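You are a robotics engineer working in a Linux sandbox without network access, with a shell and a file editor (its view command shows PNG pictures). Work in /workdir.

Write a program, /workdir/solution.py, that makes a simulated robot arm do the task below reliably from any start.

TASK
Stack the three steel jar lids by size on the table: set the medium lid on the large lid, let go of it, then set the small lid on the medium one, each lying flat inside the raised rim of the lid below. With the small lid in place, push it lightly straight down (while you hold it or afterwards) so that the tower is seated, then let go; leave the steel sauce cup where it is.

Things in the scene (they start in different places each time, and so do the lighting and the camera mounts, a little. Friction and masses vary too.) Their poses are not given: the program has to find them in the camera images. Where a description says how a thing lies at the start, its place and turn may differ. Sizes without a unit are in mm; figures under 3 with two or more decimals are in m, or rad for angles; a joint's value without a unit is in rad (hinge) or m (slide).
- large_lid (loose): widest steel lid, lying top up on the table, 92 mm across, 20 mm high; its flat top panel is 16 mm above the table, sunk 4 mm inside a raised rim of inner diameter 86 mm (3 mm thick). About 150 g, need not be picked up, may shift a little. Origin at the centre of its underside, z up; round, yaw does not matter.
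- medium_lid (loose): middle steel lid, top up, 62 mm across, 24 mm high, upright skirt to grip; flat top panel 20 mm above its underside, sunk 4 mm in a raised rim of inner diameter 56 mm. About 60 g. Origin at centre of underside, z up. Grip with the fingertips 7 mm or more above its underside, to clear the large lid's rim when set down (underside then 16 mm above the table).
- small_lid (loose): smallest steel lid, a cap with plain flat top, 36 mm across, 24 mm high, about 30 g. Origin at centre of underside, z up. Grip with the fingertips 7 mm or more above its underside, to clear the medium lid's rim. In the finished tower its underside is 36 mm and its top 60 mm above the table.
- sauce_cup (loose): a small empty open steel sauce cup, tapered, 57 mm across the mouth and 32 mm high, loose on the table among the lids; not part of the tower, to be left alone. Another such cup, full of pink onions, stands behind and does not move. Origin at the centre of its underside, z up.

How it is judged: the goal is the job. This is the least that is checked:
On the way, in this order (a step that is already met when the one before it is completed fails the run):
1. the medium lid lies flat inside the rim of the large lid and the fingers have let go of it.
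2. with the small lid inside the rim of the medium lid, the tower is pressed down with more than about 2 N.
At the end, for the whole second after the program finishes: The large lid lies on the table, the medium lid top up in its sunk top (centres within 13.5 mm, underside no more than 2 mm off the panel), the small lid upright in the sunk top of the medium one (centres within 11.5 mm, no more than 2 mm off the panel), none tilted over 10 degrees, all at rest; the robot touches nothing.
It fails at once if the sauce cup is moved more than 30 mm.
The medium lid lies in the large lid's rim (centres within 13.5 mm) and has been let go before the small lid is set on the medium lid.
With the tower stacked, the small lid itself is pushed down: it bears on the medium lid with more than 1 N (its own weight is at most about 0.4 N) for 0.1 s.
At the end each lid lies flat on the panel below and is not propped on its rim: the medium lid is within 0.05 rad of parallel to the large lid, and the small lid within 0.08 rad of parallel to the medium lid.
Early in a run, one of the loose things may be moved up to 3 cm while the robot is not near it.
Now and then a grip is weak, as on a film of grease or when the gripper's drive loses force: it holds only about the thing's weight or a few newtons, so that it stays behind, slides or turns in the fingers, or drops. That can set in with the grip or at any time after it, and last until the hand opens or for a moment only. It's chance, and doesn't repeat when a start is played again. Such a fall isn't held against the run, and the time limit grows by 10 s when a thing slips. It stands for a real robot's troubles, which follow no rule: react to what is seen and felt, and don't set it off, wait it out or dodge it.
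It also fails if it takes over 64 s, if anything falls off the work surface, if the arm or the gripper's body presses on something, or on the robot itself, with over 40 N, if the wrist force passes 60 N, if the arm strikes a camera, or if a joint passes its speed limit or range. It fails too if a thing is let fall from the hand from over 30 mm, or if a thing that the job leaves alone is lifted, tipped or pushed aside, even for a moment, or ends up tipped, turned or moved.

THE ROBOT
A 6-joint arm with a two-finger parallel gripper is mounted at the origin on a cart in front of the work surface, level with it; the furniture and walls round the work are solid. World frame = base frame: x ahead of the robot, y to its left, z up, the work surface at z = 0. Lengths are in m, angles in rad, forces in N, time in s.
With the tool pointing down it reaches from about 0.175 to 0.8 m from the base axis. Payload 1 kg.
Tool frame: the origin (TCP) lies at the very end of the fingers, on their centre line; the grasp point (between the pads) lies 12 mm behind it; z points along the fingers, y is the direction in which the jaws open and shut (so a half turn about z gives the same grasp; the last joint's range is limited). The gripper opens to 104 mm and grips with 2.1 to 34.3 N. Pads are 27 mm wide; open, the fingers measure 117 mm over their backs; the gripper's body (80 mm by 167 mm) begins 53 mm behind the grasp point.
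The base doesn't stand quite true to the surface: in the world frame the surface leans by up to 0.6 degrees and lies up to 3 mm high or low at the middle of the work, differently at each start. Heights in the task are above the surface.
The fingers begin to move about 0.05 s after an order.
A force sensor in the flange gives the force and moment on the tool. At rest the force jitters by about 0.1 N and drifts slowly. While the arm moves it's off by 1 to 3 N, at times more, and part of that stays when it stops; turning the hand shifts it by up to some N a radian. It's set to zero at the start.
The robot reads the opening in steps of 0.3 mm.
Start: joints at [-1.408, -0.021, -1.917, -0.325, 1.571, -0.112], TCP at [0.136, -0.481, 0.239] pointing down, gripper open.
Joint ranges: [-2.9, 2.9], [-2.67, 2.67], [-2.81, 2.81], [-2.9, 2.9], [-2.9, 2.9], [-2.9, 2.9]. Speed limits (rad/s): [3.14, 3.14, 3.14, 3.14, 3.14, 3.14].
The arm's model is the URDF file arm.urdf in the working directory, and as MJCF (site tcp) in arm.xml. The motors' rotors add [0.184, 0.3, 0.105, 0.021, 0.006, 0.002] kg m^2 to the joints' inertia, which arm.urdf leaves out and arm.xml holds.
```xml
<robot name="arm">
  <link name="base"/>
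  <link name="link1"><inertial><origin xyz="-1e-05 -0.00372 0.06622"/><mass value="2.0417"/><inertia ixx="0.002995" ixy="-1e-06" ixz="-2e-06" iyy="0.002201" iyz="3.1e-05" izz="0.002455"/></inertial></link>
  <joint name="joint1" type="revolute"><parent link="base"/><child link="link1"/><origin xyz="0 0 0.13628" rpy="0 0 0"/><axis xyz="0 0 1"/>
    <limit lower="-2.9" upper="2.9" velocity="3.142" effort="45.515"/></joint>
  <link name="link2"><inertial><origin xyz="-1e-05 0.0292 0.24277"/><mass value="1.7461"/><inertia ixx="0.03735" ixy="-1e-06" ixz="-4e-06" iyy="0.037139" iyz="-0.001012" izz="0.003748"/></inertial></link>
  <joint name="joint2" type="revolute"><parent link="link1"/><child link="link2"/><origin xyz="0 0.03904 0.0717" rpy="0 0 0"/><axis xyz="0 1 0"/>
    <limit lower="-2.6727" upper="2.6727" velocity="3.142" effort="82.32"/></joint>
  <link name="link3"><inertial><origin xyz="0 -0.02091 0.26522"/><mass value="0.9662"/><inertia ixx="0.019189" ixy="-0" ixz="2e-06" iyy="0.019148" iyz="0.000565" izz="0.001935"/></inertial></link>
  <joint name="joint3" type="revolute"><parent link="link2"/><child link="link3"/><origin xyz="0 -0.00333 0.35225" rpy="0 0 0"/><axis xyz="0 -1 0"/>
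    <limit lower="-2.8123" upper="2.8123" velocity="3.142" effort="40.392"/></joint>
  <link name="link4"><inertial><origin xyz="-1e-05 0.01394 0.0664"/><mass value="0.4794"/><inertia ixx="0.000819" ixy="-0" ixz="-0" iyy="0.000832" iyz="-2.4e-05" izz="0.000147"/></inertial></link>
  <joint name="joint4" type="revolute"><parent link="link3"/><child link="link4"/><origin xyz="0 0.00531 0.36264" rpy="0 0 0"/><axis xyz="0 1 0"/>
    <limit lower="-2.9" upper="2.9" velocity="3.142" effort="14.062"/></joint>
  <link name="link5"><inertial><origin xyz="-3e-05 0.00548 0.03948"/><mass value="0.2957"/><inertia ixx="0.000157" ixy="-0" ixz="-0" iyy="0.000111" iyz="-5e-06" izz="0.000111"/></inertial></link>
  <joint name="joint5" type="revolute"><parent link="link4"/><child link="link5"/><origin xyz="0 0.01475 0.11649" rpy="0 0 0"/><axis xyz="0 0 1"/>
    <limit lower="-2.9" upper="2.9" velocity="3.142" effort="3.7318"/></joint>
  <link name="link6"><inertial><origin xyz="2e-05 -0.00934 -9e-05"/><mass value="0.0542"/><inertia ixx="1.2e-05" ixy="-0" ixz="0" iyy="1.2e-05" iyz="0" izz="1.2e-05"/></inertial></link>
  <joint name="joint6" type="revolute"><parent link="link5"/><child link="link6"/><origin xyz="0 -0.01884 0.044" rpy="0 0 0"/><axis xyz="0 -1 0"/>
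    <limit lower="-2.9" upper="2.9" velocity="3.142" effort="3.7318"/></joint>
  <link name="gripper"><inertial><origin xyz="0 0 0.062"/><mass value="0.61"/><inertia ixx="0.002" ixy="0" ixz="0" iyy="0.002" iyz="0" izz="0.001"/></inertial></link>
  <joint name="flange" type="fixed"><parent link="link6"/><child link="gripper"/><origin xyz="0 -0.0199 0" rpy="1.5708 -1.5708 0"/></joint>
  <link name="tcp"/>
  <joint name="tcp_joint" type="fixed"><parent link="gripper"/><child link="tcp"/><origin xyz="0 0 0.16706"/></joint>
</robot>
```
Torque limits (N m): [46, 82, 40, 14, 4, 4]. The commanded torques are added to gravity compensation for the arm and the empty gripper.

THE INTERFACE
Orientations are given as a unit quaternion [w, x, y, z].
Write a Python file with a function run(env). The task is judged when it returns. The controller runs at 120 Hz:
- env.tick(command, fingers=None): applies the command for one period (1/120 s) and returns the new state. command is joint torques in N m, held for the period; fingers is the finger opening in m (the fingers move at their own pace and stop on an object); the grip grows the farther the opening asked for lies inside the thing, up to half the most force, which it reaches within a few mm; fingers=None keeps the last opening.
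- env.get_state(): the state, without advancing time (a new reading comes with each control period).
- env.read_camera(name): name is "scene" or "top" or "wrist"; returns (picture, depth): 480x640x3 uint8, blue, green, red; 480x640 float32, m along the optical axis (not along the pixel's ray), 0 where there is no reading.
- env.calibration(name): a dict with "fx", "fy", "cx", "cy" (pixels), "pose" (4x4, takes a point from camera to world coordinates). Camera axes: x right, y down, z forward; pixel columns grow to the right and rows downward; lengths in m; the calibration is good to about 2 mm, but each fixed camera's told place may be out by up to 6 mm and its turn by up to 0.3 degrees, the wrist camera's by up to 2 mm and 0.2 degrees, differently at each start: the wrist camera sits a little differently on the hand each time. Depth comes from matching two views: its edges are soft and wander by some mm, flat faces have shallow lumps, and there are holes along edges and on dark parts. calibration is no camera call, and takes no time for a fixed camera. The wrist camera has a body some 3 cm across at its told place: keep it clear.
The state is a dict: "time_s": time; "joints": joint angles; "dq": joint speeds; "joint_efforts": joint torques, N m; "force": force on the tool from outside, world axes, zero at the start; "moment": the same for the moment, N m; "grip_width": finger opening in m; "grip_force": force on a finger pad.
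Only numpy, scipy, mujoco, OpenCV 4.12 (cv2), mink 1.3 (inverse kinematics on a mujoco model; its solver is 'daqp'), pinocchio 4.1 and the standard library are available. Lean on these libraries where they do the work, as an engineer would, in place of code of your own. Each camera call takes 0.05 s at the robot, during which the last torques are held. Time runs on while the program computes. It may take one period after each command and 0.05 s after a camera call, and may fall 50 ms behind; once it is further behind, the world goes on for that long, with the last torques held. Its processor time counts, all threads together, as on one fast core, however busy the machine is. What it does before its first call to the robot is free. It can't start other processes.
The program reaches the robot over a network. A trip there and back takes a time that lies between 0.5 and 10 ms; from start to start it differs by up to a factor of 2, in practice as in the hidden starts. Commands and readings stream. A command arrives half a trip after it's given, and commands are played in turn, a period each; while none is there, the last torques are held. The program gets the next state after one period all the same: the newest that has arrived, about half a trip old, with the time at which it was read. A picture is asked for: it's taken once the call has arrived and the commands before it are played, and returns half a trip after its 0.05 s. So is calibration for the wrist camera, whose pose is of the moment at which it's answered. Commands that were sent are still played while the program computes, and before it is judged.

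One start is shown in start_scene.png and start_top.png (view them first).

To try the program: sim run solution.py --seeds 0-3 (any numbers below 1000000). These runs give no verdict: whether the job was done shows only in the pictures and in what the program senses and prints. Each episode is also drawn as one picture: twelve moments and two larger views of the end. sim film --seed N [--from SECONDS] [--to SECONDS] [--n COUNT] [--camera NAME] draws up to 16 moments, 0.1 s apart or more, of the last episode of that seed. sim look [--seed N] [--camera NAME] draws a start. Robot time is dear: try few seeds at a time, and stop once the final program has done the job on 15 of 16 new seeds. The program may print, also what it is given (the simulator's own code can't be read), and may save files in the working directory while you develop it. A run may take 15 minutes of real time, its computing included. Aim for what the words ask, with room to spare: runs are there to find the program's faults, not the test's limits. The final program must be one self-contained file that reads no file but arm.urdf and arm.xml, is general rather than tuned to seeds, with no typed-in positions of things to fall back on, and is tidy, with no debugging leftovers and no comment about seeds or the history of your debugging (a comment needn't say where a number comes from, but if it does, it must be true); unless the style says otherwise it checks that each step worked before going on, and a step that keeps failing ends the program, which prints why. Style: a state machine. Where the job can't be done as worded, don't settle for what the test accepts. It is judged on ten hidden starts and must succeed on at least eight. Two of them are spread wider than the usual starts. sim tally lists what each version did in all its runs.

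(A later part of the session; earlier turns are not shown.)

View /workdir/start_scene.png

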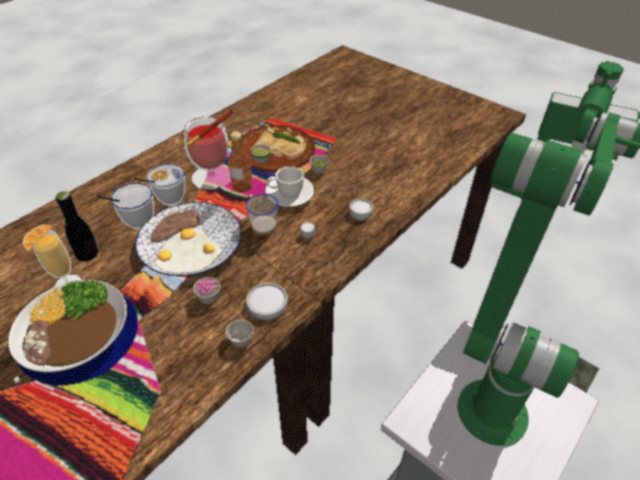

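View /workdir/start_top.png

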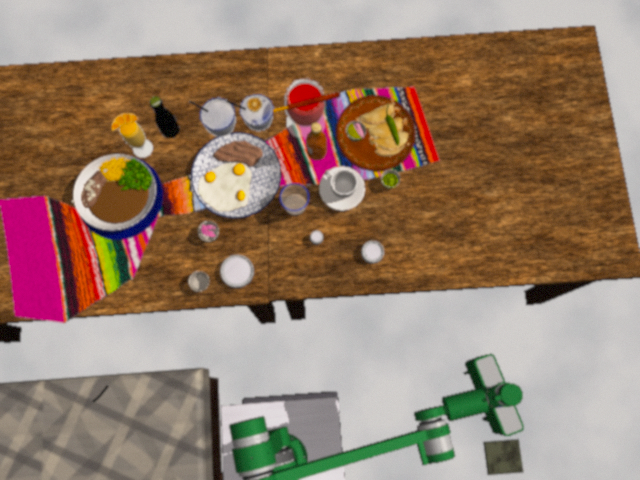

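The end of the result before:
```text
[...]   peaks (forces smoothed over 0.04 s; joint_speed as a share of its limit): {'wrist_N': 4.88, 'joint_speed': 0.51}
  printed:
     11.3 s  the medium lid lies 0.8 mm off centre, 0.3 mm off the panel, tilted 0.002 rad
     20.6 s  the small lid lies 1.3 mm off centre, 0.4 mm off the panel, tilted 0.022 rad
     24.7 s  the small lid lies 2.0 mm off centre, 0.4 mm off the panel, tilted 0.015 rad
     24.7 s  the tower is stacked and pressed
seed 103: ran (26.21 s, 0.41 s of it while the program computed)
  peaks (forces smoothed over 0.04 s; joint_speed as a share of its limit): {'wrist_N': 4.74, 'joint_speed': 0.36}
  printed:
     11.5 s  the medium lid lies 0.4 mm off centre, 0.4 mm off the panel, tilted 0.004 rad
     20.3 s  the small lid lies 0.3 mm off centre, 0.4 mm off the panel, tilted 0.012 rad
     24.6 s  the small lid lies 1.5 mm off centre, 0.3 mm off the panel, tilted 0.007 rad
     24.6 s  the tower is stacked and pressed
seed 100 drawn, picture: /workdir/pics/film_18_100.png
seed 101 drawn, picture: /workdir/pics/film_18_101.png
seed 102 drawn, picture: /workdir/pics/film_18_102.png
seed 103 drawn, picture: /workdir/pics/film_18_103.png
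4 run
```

```bash
cd /workdir; sim run solution.py --seeds 104-109
```

View /workdir/pics/film_18_101.png

```text
seed 104: ran (28.02 s, 0.4 s of it while the program computed)
  peaks (forces smoothed over 0.04 s; joint_speed as a share of its limit): {'wrist_N': 4.19, 'joint_speed': 0.55}
  printed:
     11.2 s  the medium lid lies 0.7 mm off centre, 0.3 mm off the panel, tilted 0.002 rad
     22.0 s  the small lid lies 0.3 mm off centre, 0.4 mm off the panel, tilted 0.006 rad
     26.4 s  the small lid lies 0.8 mm off centre, 0.3 mm off the panel, tilted 0.008 rad
     26.4 s  the tower is stacked and pressed
seed 105: ran (29.38 s, 0.39 s of it while the program computed)
  peaks (forces smoothed over 0.04 s; joint_speed as a share of its limit): {'wrist_N': 4.24, 'joint_speed': 0.42}
  printed:
     12.2 s  the medium lid lies 0.3 mm off centre, 0.3 mm off the panel, tilted 0.003 rad
     23.4 s  the small lid lies 0.9 mm off centre, 0.3 mm off the panel, tilted 0.007 rad
     27.8 s  the small lid lies 1.5 mm off centre, 0.3 mm off the panel, tilted 0.012 rad
     27.8 s  the tower is stacked and pressed
seed 106: ran (30.48 s, 0.38 s of it while the program computed)
  peaks (forces smoothed over 0.04 s; joint_speed as a share of its limit): {'wrist_N': 5.02, 'joint_speed': 0.48}
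  printed:
     11.0 s  the medium lid lies 1.0 mm off centre, 0.3 mm off the panel, tilted 0.001 rad
     16.3 s  CARRY failed: the small lid slipped out of the fingers
     24.5 s  the small lid lies 1.0 mm off centre, 0.3 mm off the panel, tilted 0.005 rad
     28.9 s  the small lid lies 1.9 mm off centre, 0.3 mm off the panel, tilted 0.006 rad
     28.9 s  the tower is stacked and pressed
seed 107: ran (26.94 s, 0.38 s of it while the program computed)
  peaks (forces smoothed over 0.04 s; joint_speed as a share of its limit): {'wrist_N': 4.98, 'joint_speed': 0.5}
  printed:
     12.7 s  the medium lid lies 1.3 mm off centre, 0.4 mm off the panel, tilted 0.003 rad
     21.2 s  the small lid lies 1.0 mm off centre, 0.5 mm off the panel, tilted 0.003 rad
     25.4 s  the small lid lies 1.7 mm off centre, 0.5 mm off the panel, tilted 0.006 rad
     25.4 s  the tower is stacked and pressed
seed 108: ran (26.34 s, 0.38 s of it while the program computed)
  peaks (forces smoothed over 0.04 s; joint_speed as a share of its limit): {'wrist_N': 4.77, 'joint_speed': 0.33}
  printed:
     11.6 s  the medium lid lies 0.8 mm off centre, 0.4 mm off the panel, tilted 0.004 rad
     20.6 s  the small lid lies 0.9 mm off centre, 0.5 mm off the panel, tilted 0.007 rad
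     24.8 s  the small lid lies 1.8 mm off centre, 0.5 mm off the panel, tilted 0.008 rad
     24.8 s  the tower is stacked and pressed
seed 109: ran (28.02 s, 0.36 s of it while the program computed)
  peaks (forces smoothed over 0.04 s; joint_speed as a share of its limit): {'wrist_N': 4.76, 'joint_speed': 0.51}
  printed:
     12.9 s  the medium lid lies 0.8 mm off centre, 0.3 mm off the panel, tilted 0.003 rad
     22.1 s  the small lid lies 1.1 mm off centre, 0.4 mm off the panel, tilted 0.007 rad
     26.4 s  the small lid lies 2.1 mm off centre, 0.3 mm off the panel, tilted 0.002 rad
     26.4 s  the tower is stacked and pressed
seed 104 drawn, picture: /workdir/pics/film_24_104.png
seed 105 drawn, picture: /workdir/pics/film_24_105.png
seed 106 drawn, picture: /workdir/pics/film_24_106.png
seed 107 drawn, picture: /workdir/pics/film_24_107.png
seed 108 drawn, picture: /workdir/pics/film_24_108.png
seed 109 drawn, picture: /workdir/pics/film_24_109.png
6 run
```

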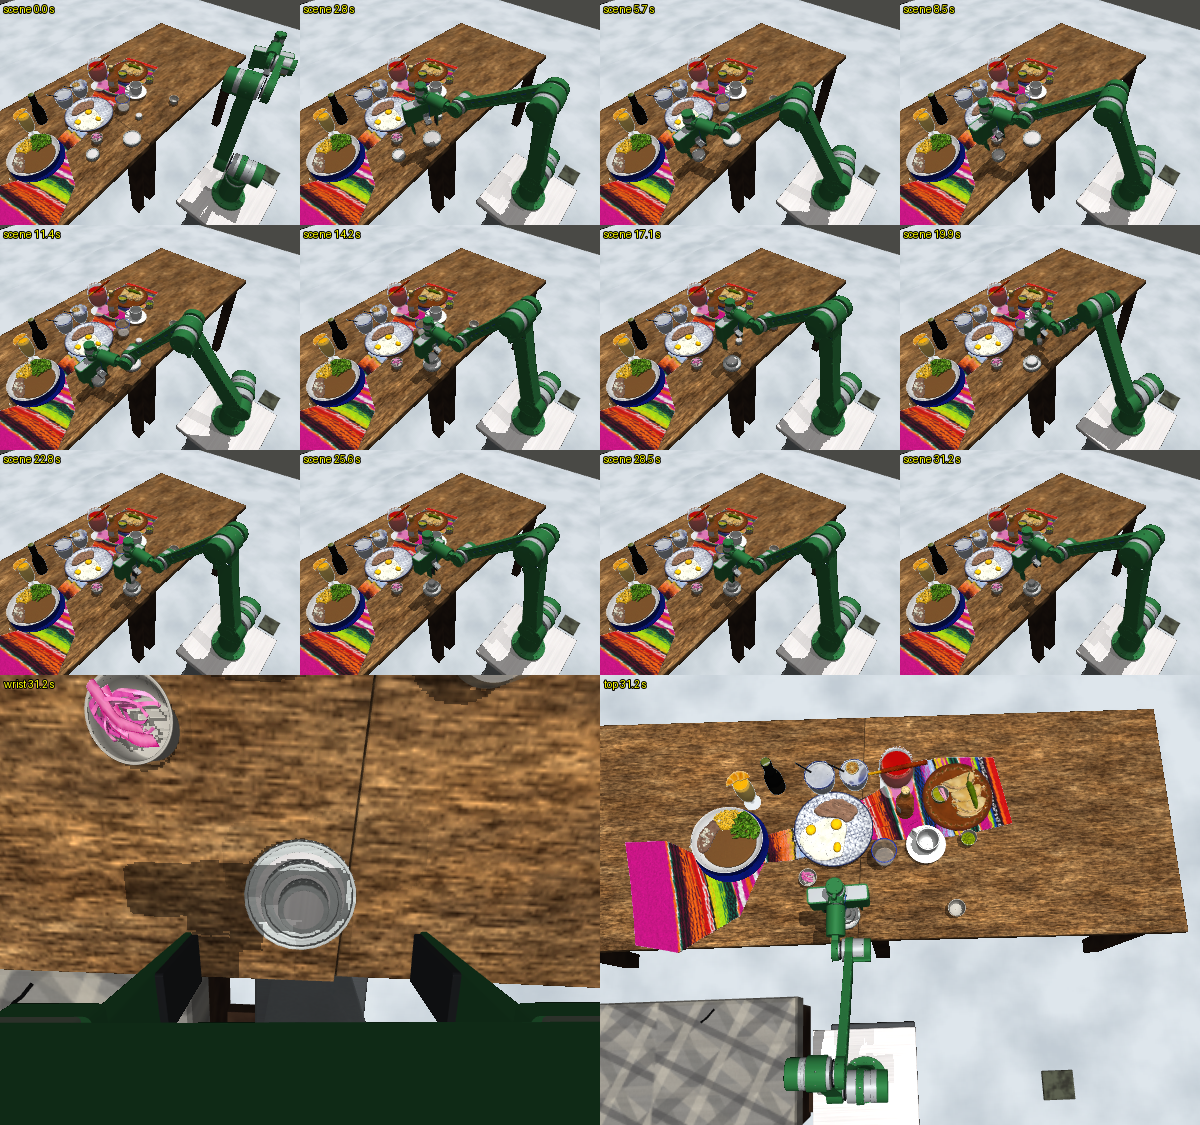

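```bash
cd /workdir; sim run solution.py --seeds 110-115; python - <<'E'
import cv2,glob,numpy as np
ims=[];tops=[]
for s in range(100,116):
    im=cv2.imread(glob.glob(f'pics/film_*_{s}.png')[0])
    a=cv2.resize(im[810:990,210:390],None,fx=1.25,fy=1.25,interpolation=cv2.INTER_CUBIC);cv2.putText(a,str(s),(3,16),0,.6,(0,255,255),2)
    b=np.vstack([cv2.resize(im[y+70:y+195,x+50:x+210],(160,112)) for x,y in((0,0),(900,450))]);b=cv2.resize(b,(170,225))
    ims.append(np.hstack([a,b]))
cv2.imwrite('m.png',np.vstack([np.hstack(ims[i:i+4]) for i in range(0,16,4)]))
E
sim tally
```

View /workdir/m.png

```text
seed 110: ran (26.65 s, 0.39 s of it while the program computed)
  peaks (forces smoothed over 0.04 s; joint_speed as a share of its limit): {'wrist_N': 4.12, 'joint_speed': 0.52}
  printed:
     10.9 s  the medium lid lies 1.0 mm off centre, 0.4 mm off the panel, tilted 0.001 rad
     20.7 s  the small lid lies 0.9 mm off centre, 0.5 mm off the panel, tilted 0.005 rad
     25.1 s  the small lid lies 1.5 mm off centre, 0.5 mm off the panel, tilted 0.013 rad
     25.1 s  the tower is stacked and pressed
seed 111: ran (28.89 s, 0.38 s of it while the program computed)
  peaks (forces smoothed over 0.04 s; joint_speed as a share of its limit): {'wrist_N': 4.83, 'joint_speed': 0.55}
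  printed:
     13.8 s  the medium lid lies 1.0 mm off centre, 0.4 mm off the panel, tilted 0.003 rad
     22.9 s  the small lid lies 0.9 mm off centre, 0.5 mm off the panel, tilted 0.001 rad
     27.3 s  the small lid lies 1.7 mm off centre, 0.5 mm off the panel, tilted 0.012 rad
     27.3 s  the tower is stacked and pressed
seed 112: ran (25.97 s, 0.46 s of it while the program computed)
  peaks (forces smoothed over 0.04 s; joint_speed as a share of its limit): {'wrist_N': 5.04, 'joint_speed': 0.31}
  printed:
     10.7 s  the medium lid lies 1.5 mm off centre, 0.3 mm off the panel, tilted 0.002 rad
     19.9 s  the small lid lies 0.8 mm off centre, 0.4 mm off the panel, tilted 0.008 rad
     24.4 s  the small lid lies 1.5 mm off centre, 0.4 mm off the panel, tilted 0.003 rad
     24.4 s  the tower is stacked and pressed
seed 113: ran (30.4 s, 0.45 s of it while the program computed)
  peaks (forces smoothed over 0.04 s; joint_speed as a share of its limit): {'wrist_N': 5.34, 'joint_speed': 0.51}
  printed:
     12.7 s  the medium lid lies 0.5 mm off centre, 0.3 mm off the panel, tilted 0.001 rad
     24.4 s  the small lid lies 0.8 mm off centre, 0.2 mm off the panel, tilted 0.024 rad
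     28.8 s  the small lid lies 1.4 mm off centre, 0.2 mm off the panel, tilted 0.013 rad
     28.8 s  the tower is stacked and pressed
seed 114: ran (25.68 s, 0.31 s of it while the program computed)
  peaks (forces smoothed over 0.04 s; joint_speed as a share of its limit): {'wrist_N': 5.13, 'joint_speed': 0.3}
  printed:
     10.6 s  the medium lid lies 1.2 mm off centre, 0.3 mm off the panel, tilted 0.002 rad
     19.8 s  the small lid lies 1.2 mm off centre, 0.2 mm off the panel, tilted 0.016 rad
     24.1 s  the small lid lies 1.6 mm off centre, 0.2 mm off the panel, tilted 0.023 rad
     24.1 s  the tower is stacked and pressed
seed 115: ran (25.22 s, 0.3 s of it while the program computed)
  peaks (forces smoothed over 0.04 s; joint_speed as a share of its limit): {'wrist_N': 5.1, 'joint_speed': 0.39}
  printed:
     11.3 s  the medium lid lies 1.3 mm off centre, 0.5 mm off the panel, tilted 0.002 rad
     19.6 s  the small lid lies 0.8 mm off centre, 0.6 mm off the panel, tilted 0.010 rad
     23.6 s  the small lid lies 1.4 mm off centre, 0.6 mm off the panel, tilted 0.012 rad
     23.6 s  the tower is stacked and pressed
seed 110 drawn, picture: /workdir/pics/film_30_110.png
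seed 111 drawn, picture: /workdir/pics/film_30_111.png
seed 112 drawn, picture: /workdir/pics/film_30_112.png
seed 113 drawn, picture: /workdir/pics/film_30_113.png
seed 114 drawn, picture: /workdir/pics/film_30_114.png
seed 115 drawn, picture: /workdir/pics/film_30_115.png
6 run
version 1, probe0.py: 1 runs, on seeds 2; peak wrist force 1 N, highest fall 0 mm, largest shift of a thing to be left alone 0 mm
version 2, probe1.py: 1 runs, on seeds 2; peak wrist force 1 N, highest fall 0 mm, largest shift of a thing to be left alone 0 mm
version 3, dev.py: 6 runs, on seeds 1-6; peak wrist force 6 N, highest fall 0 mm, largest shift of a thing to be left alone 0 mm
version 4, devA.py: 1 runs, on seeds 8; peak wrist force 5 N, highest fall 45 mm, largest shift of a thing to be left alone 0 mm
version 5, devB.py: 2 runs, on seeds 9-10; peak wrist force 5 N, highest fall 17 mm, largest shift of a thing to be left alone 0 mm
version 6, devC.py: 2 runs, on seeds 11-12; peak wrist force 5 N, highest fall 24 mm, largest shift of a thing to be left alone 0 mm
version 7, devD.py: 1 runs, on seeds 13; peak wrist force 5 N, highest fall 2 mm, largest shift of a thing to be left alone 0 mm
version 8, solution.py as it stands: 16 runs, on seeds 100-115; peak wrist force 5 N, highest fall 1 mm, largest shift of a thing to be left alone 0 mm
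```

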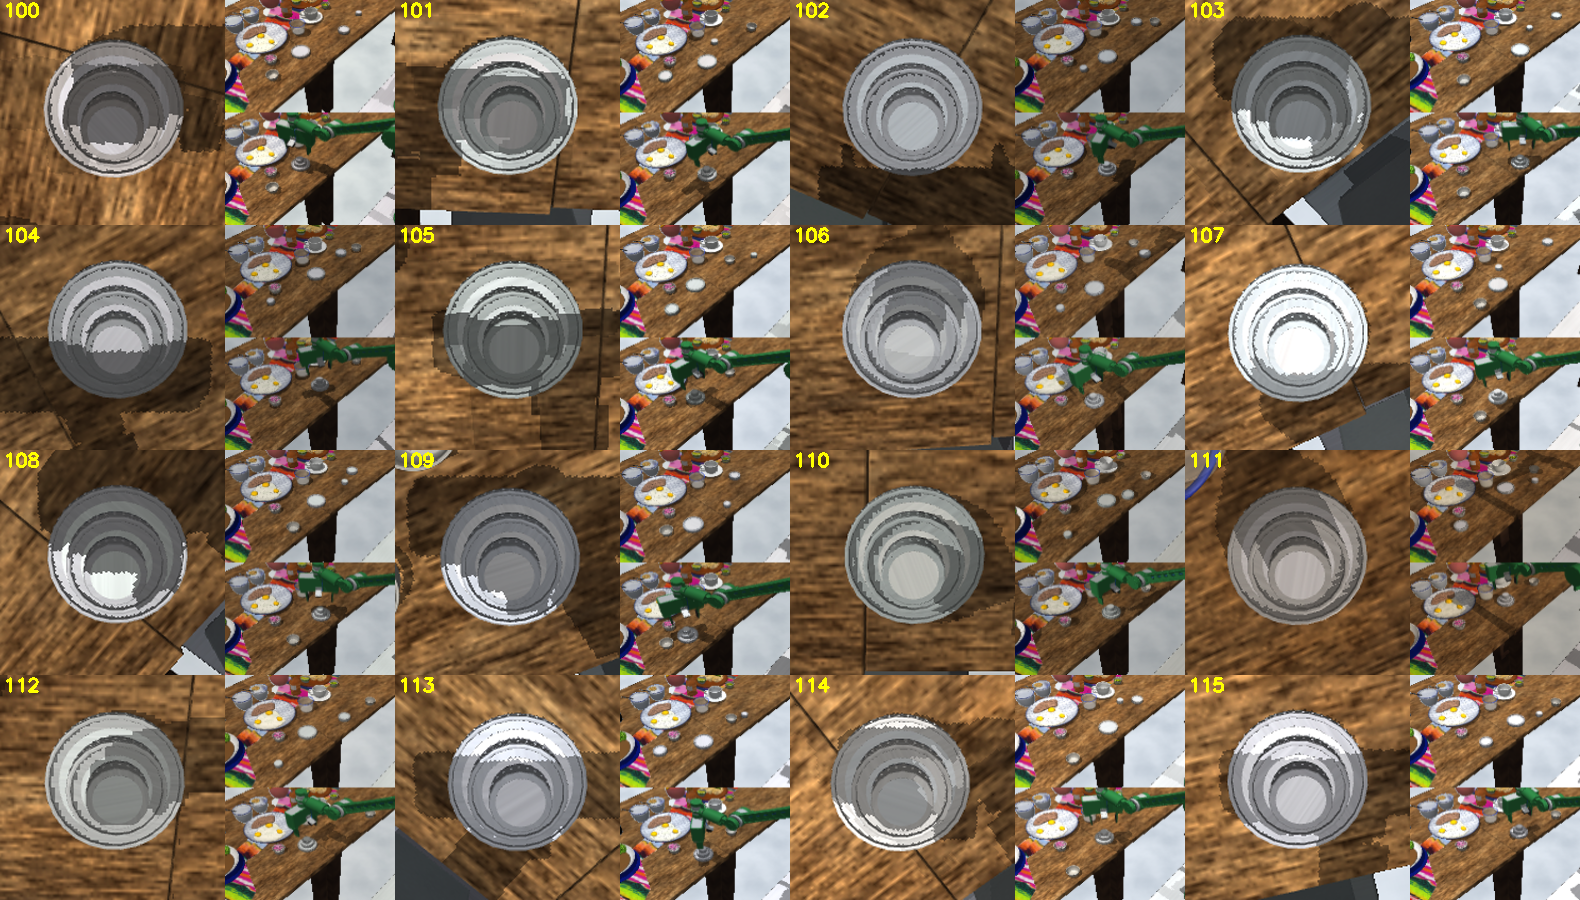

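```bash
cd /workdir; mkdir -p scratch; mv dev*.py off*.py v?.py probe?.py plot.py show.py summ.py m.png m6.png t.png data scratch/; rm -rf __pycache__; ls; grep -n -i "seed\|debug" solution.py; sim tally | tail -1
```

```text
arm.urdf
arm.xml
pics
scratch
solution.py
start_scene.png
start_top.png
version 8, solution.py as it stands: 16 runs, on seeds 100-115; peak wrist force 5 N, highest fall 1 mm, largest shift of a thing to be left alone 0 mm
```

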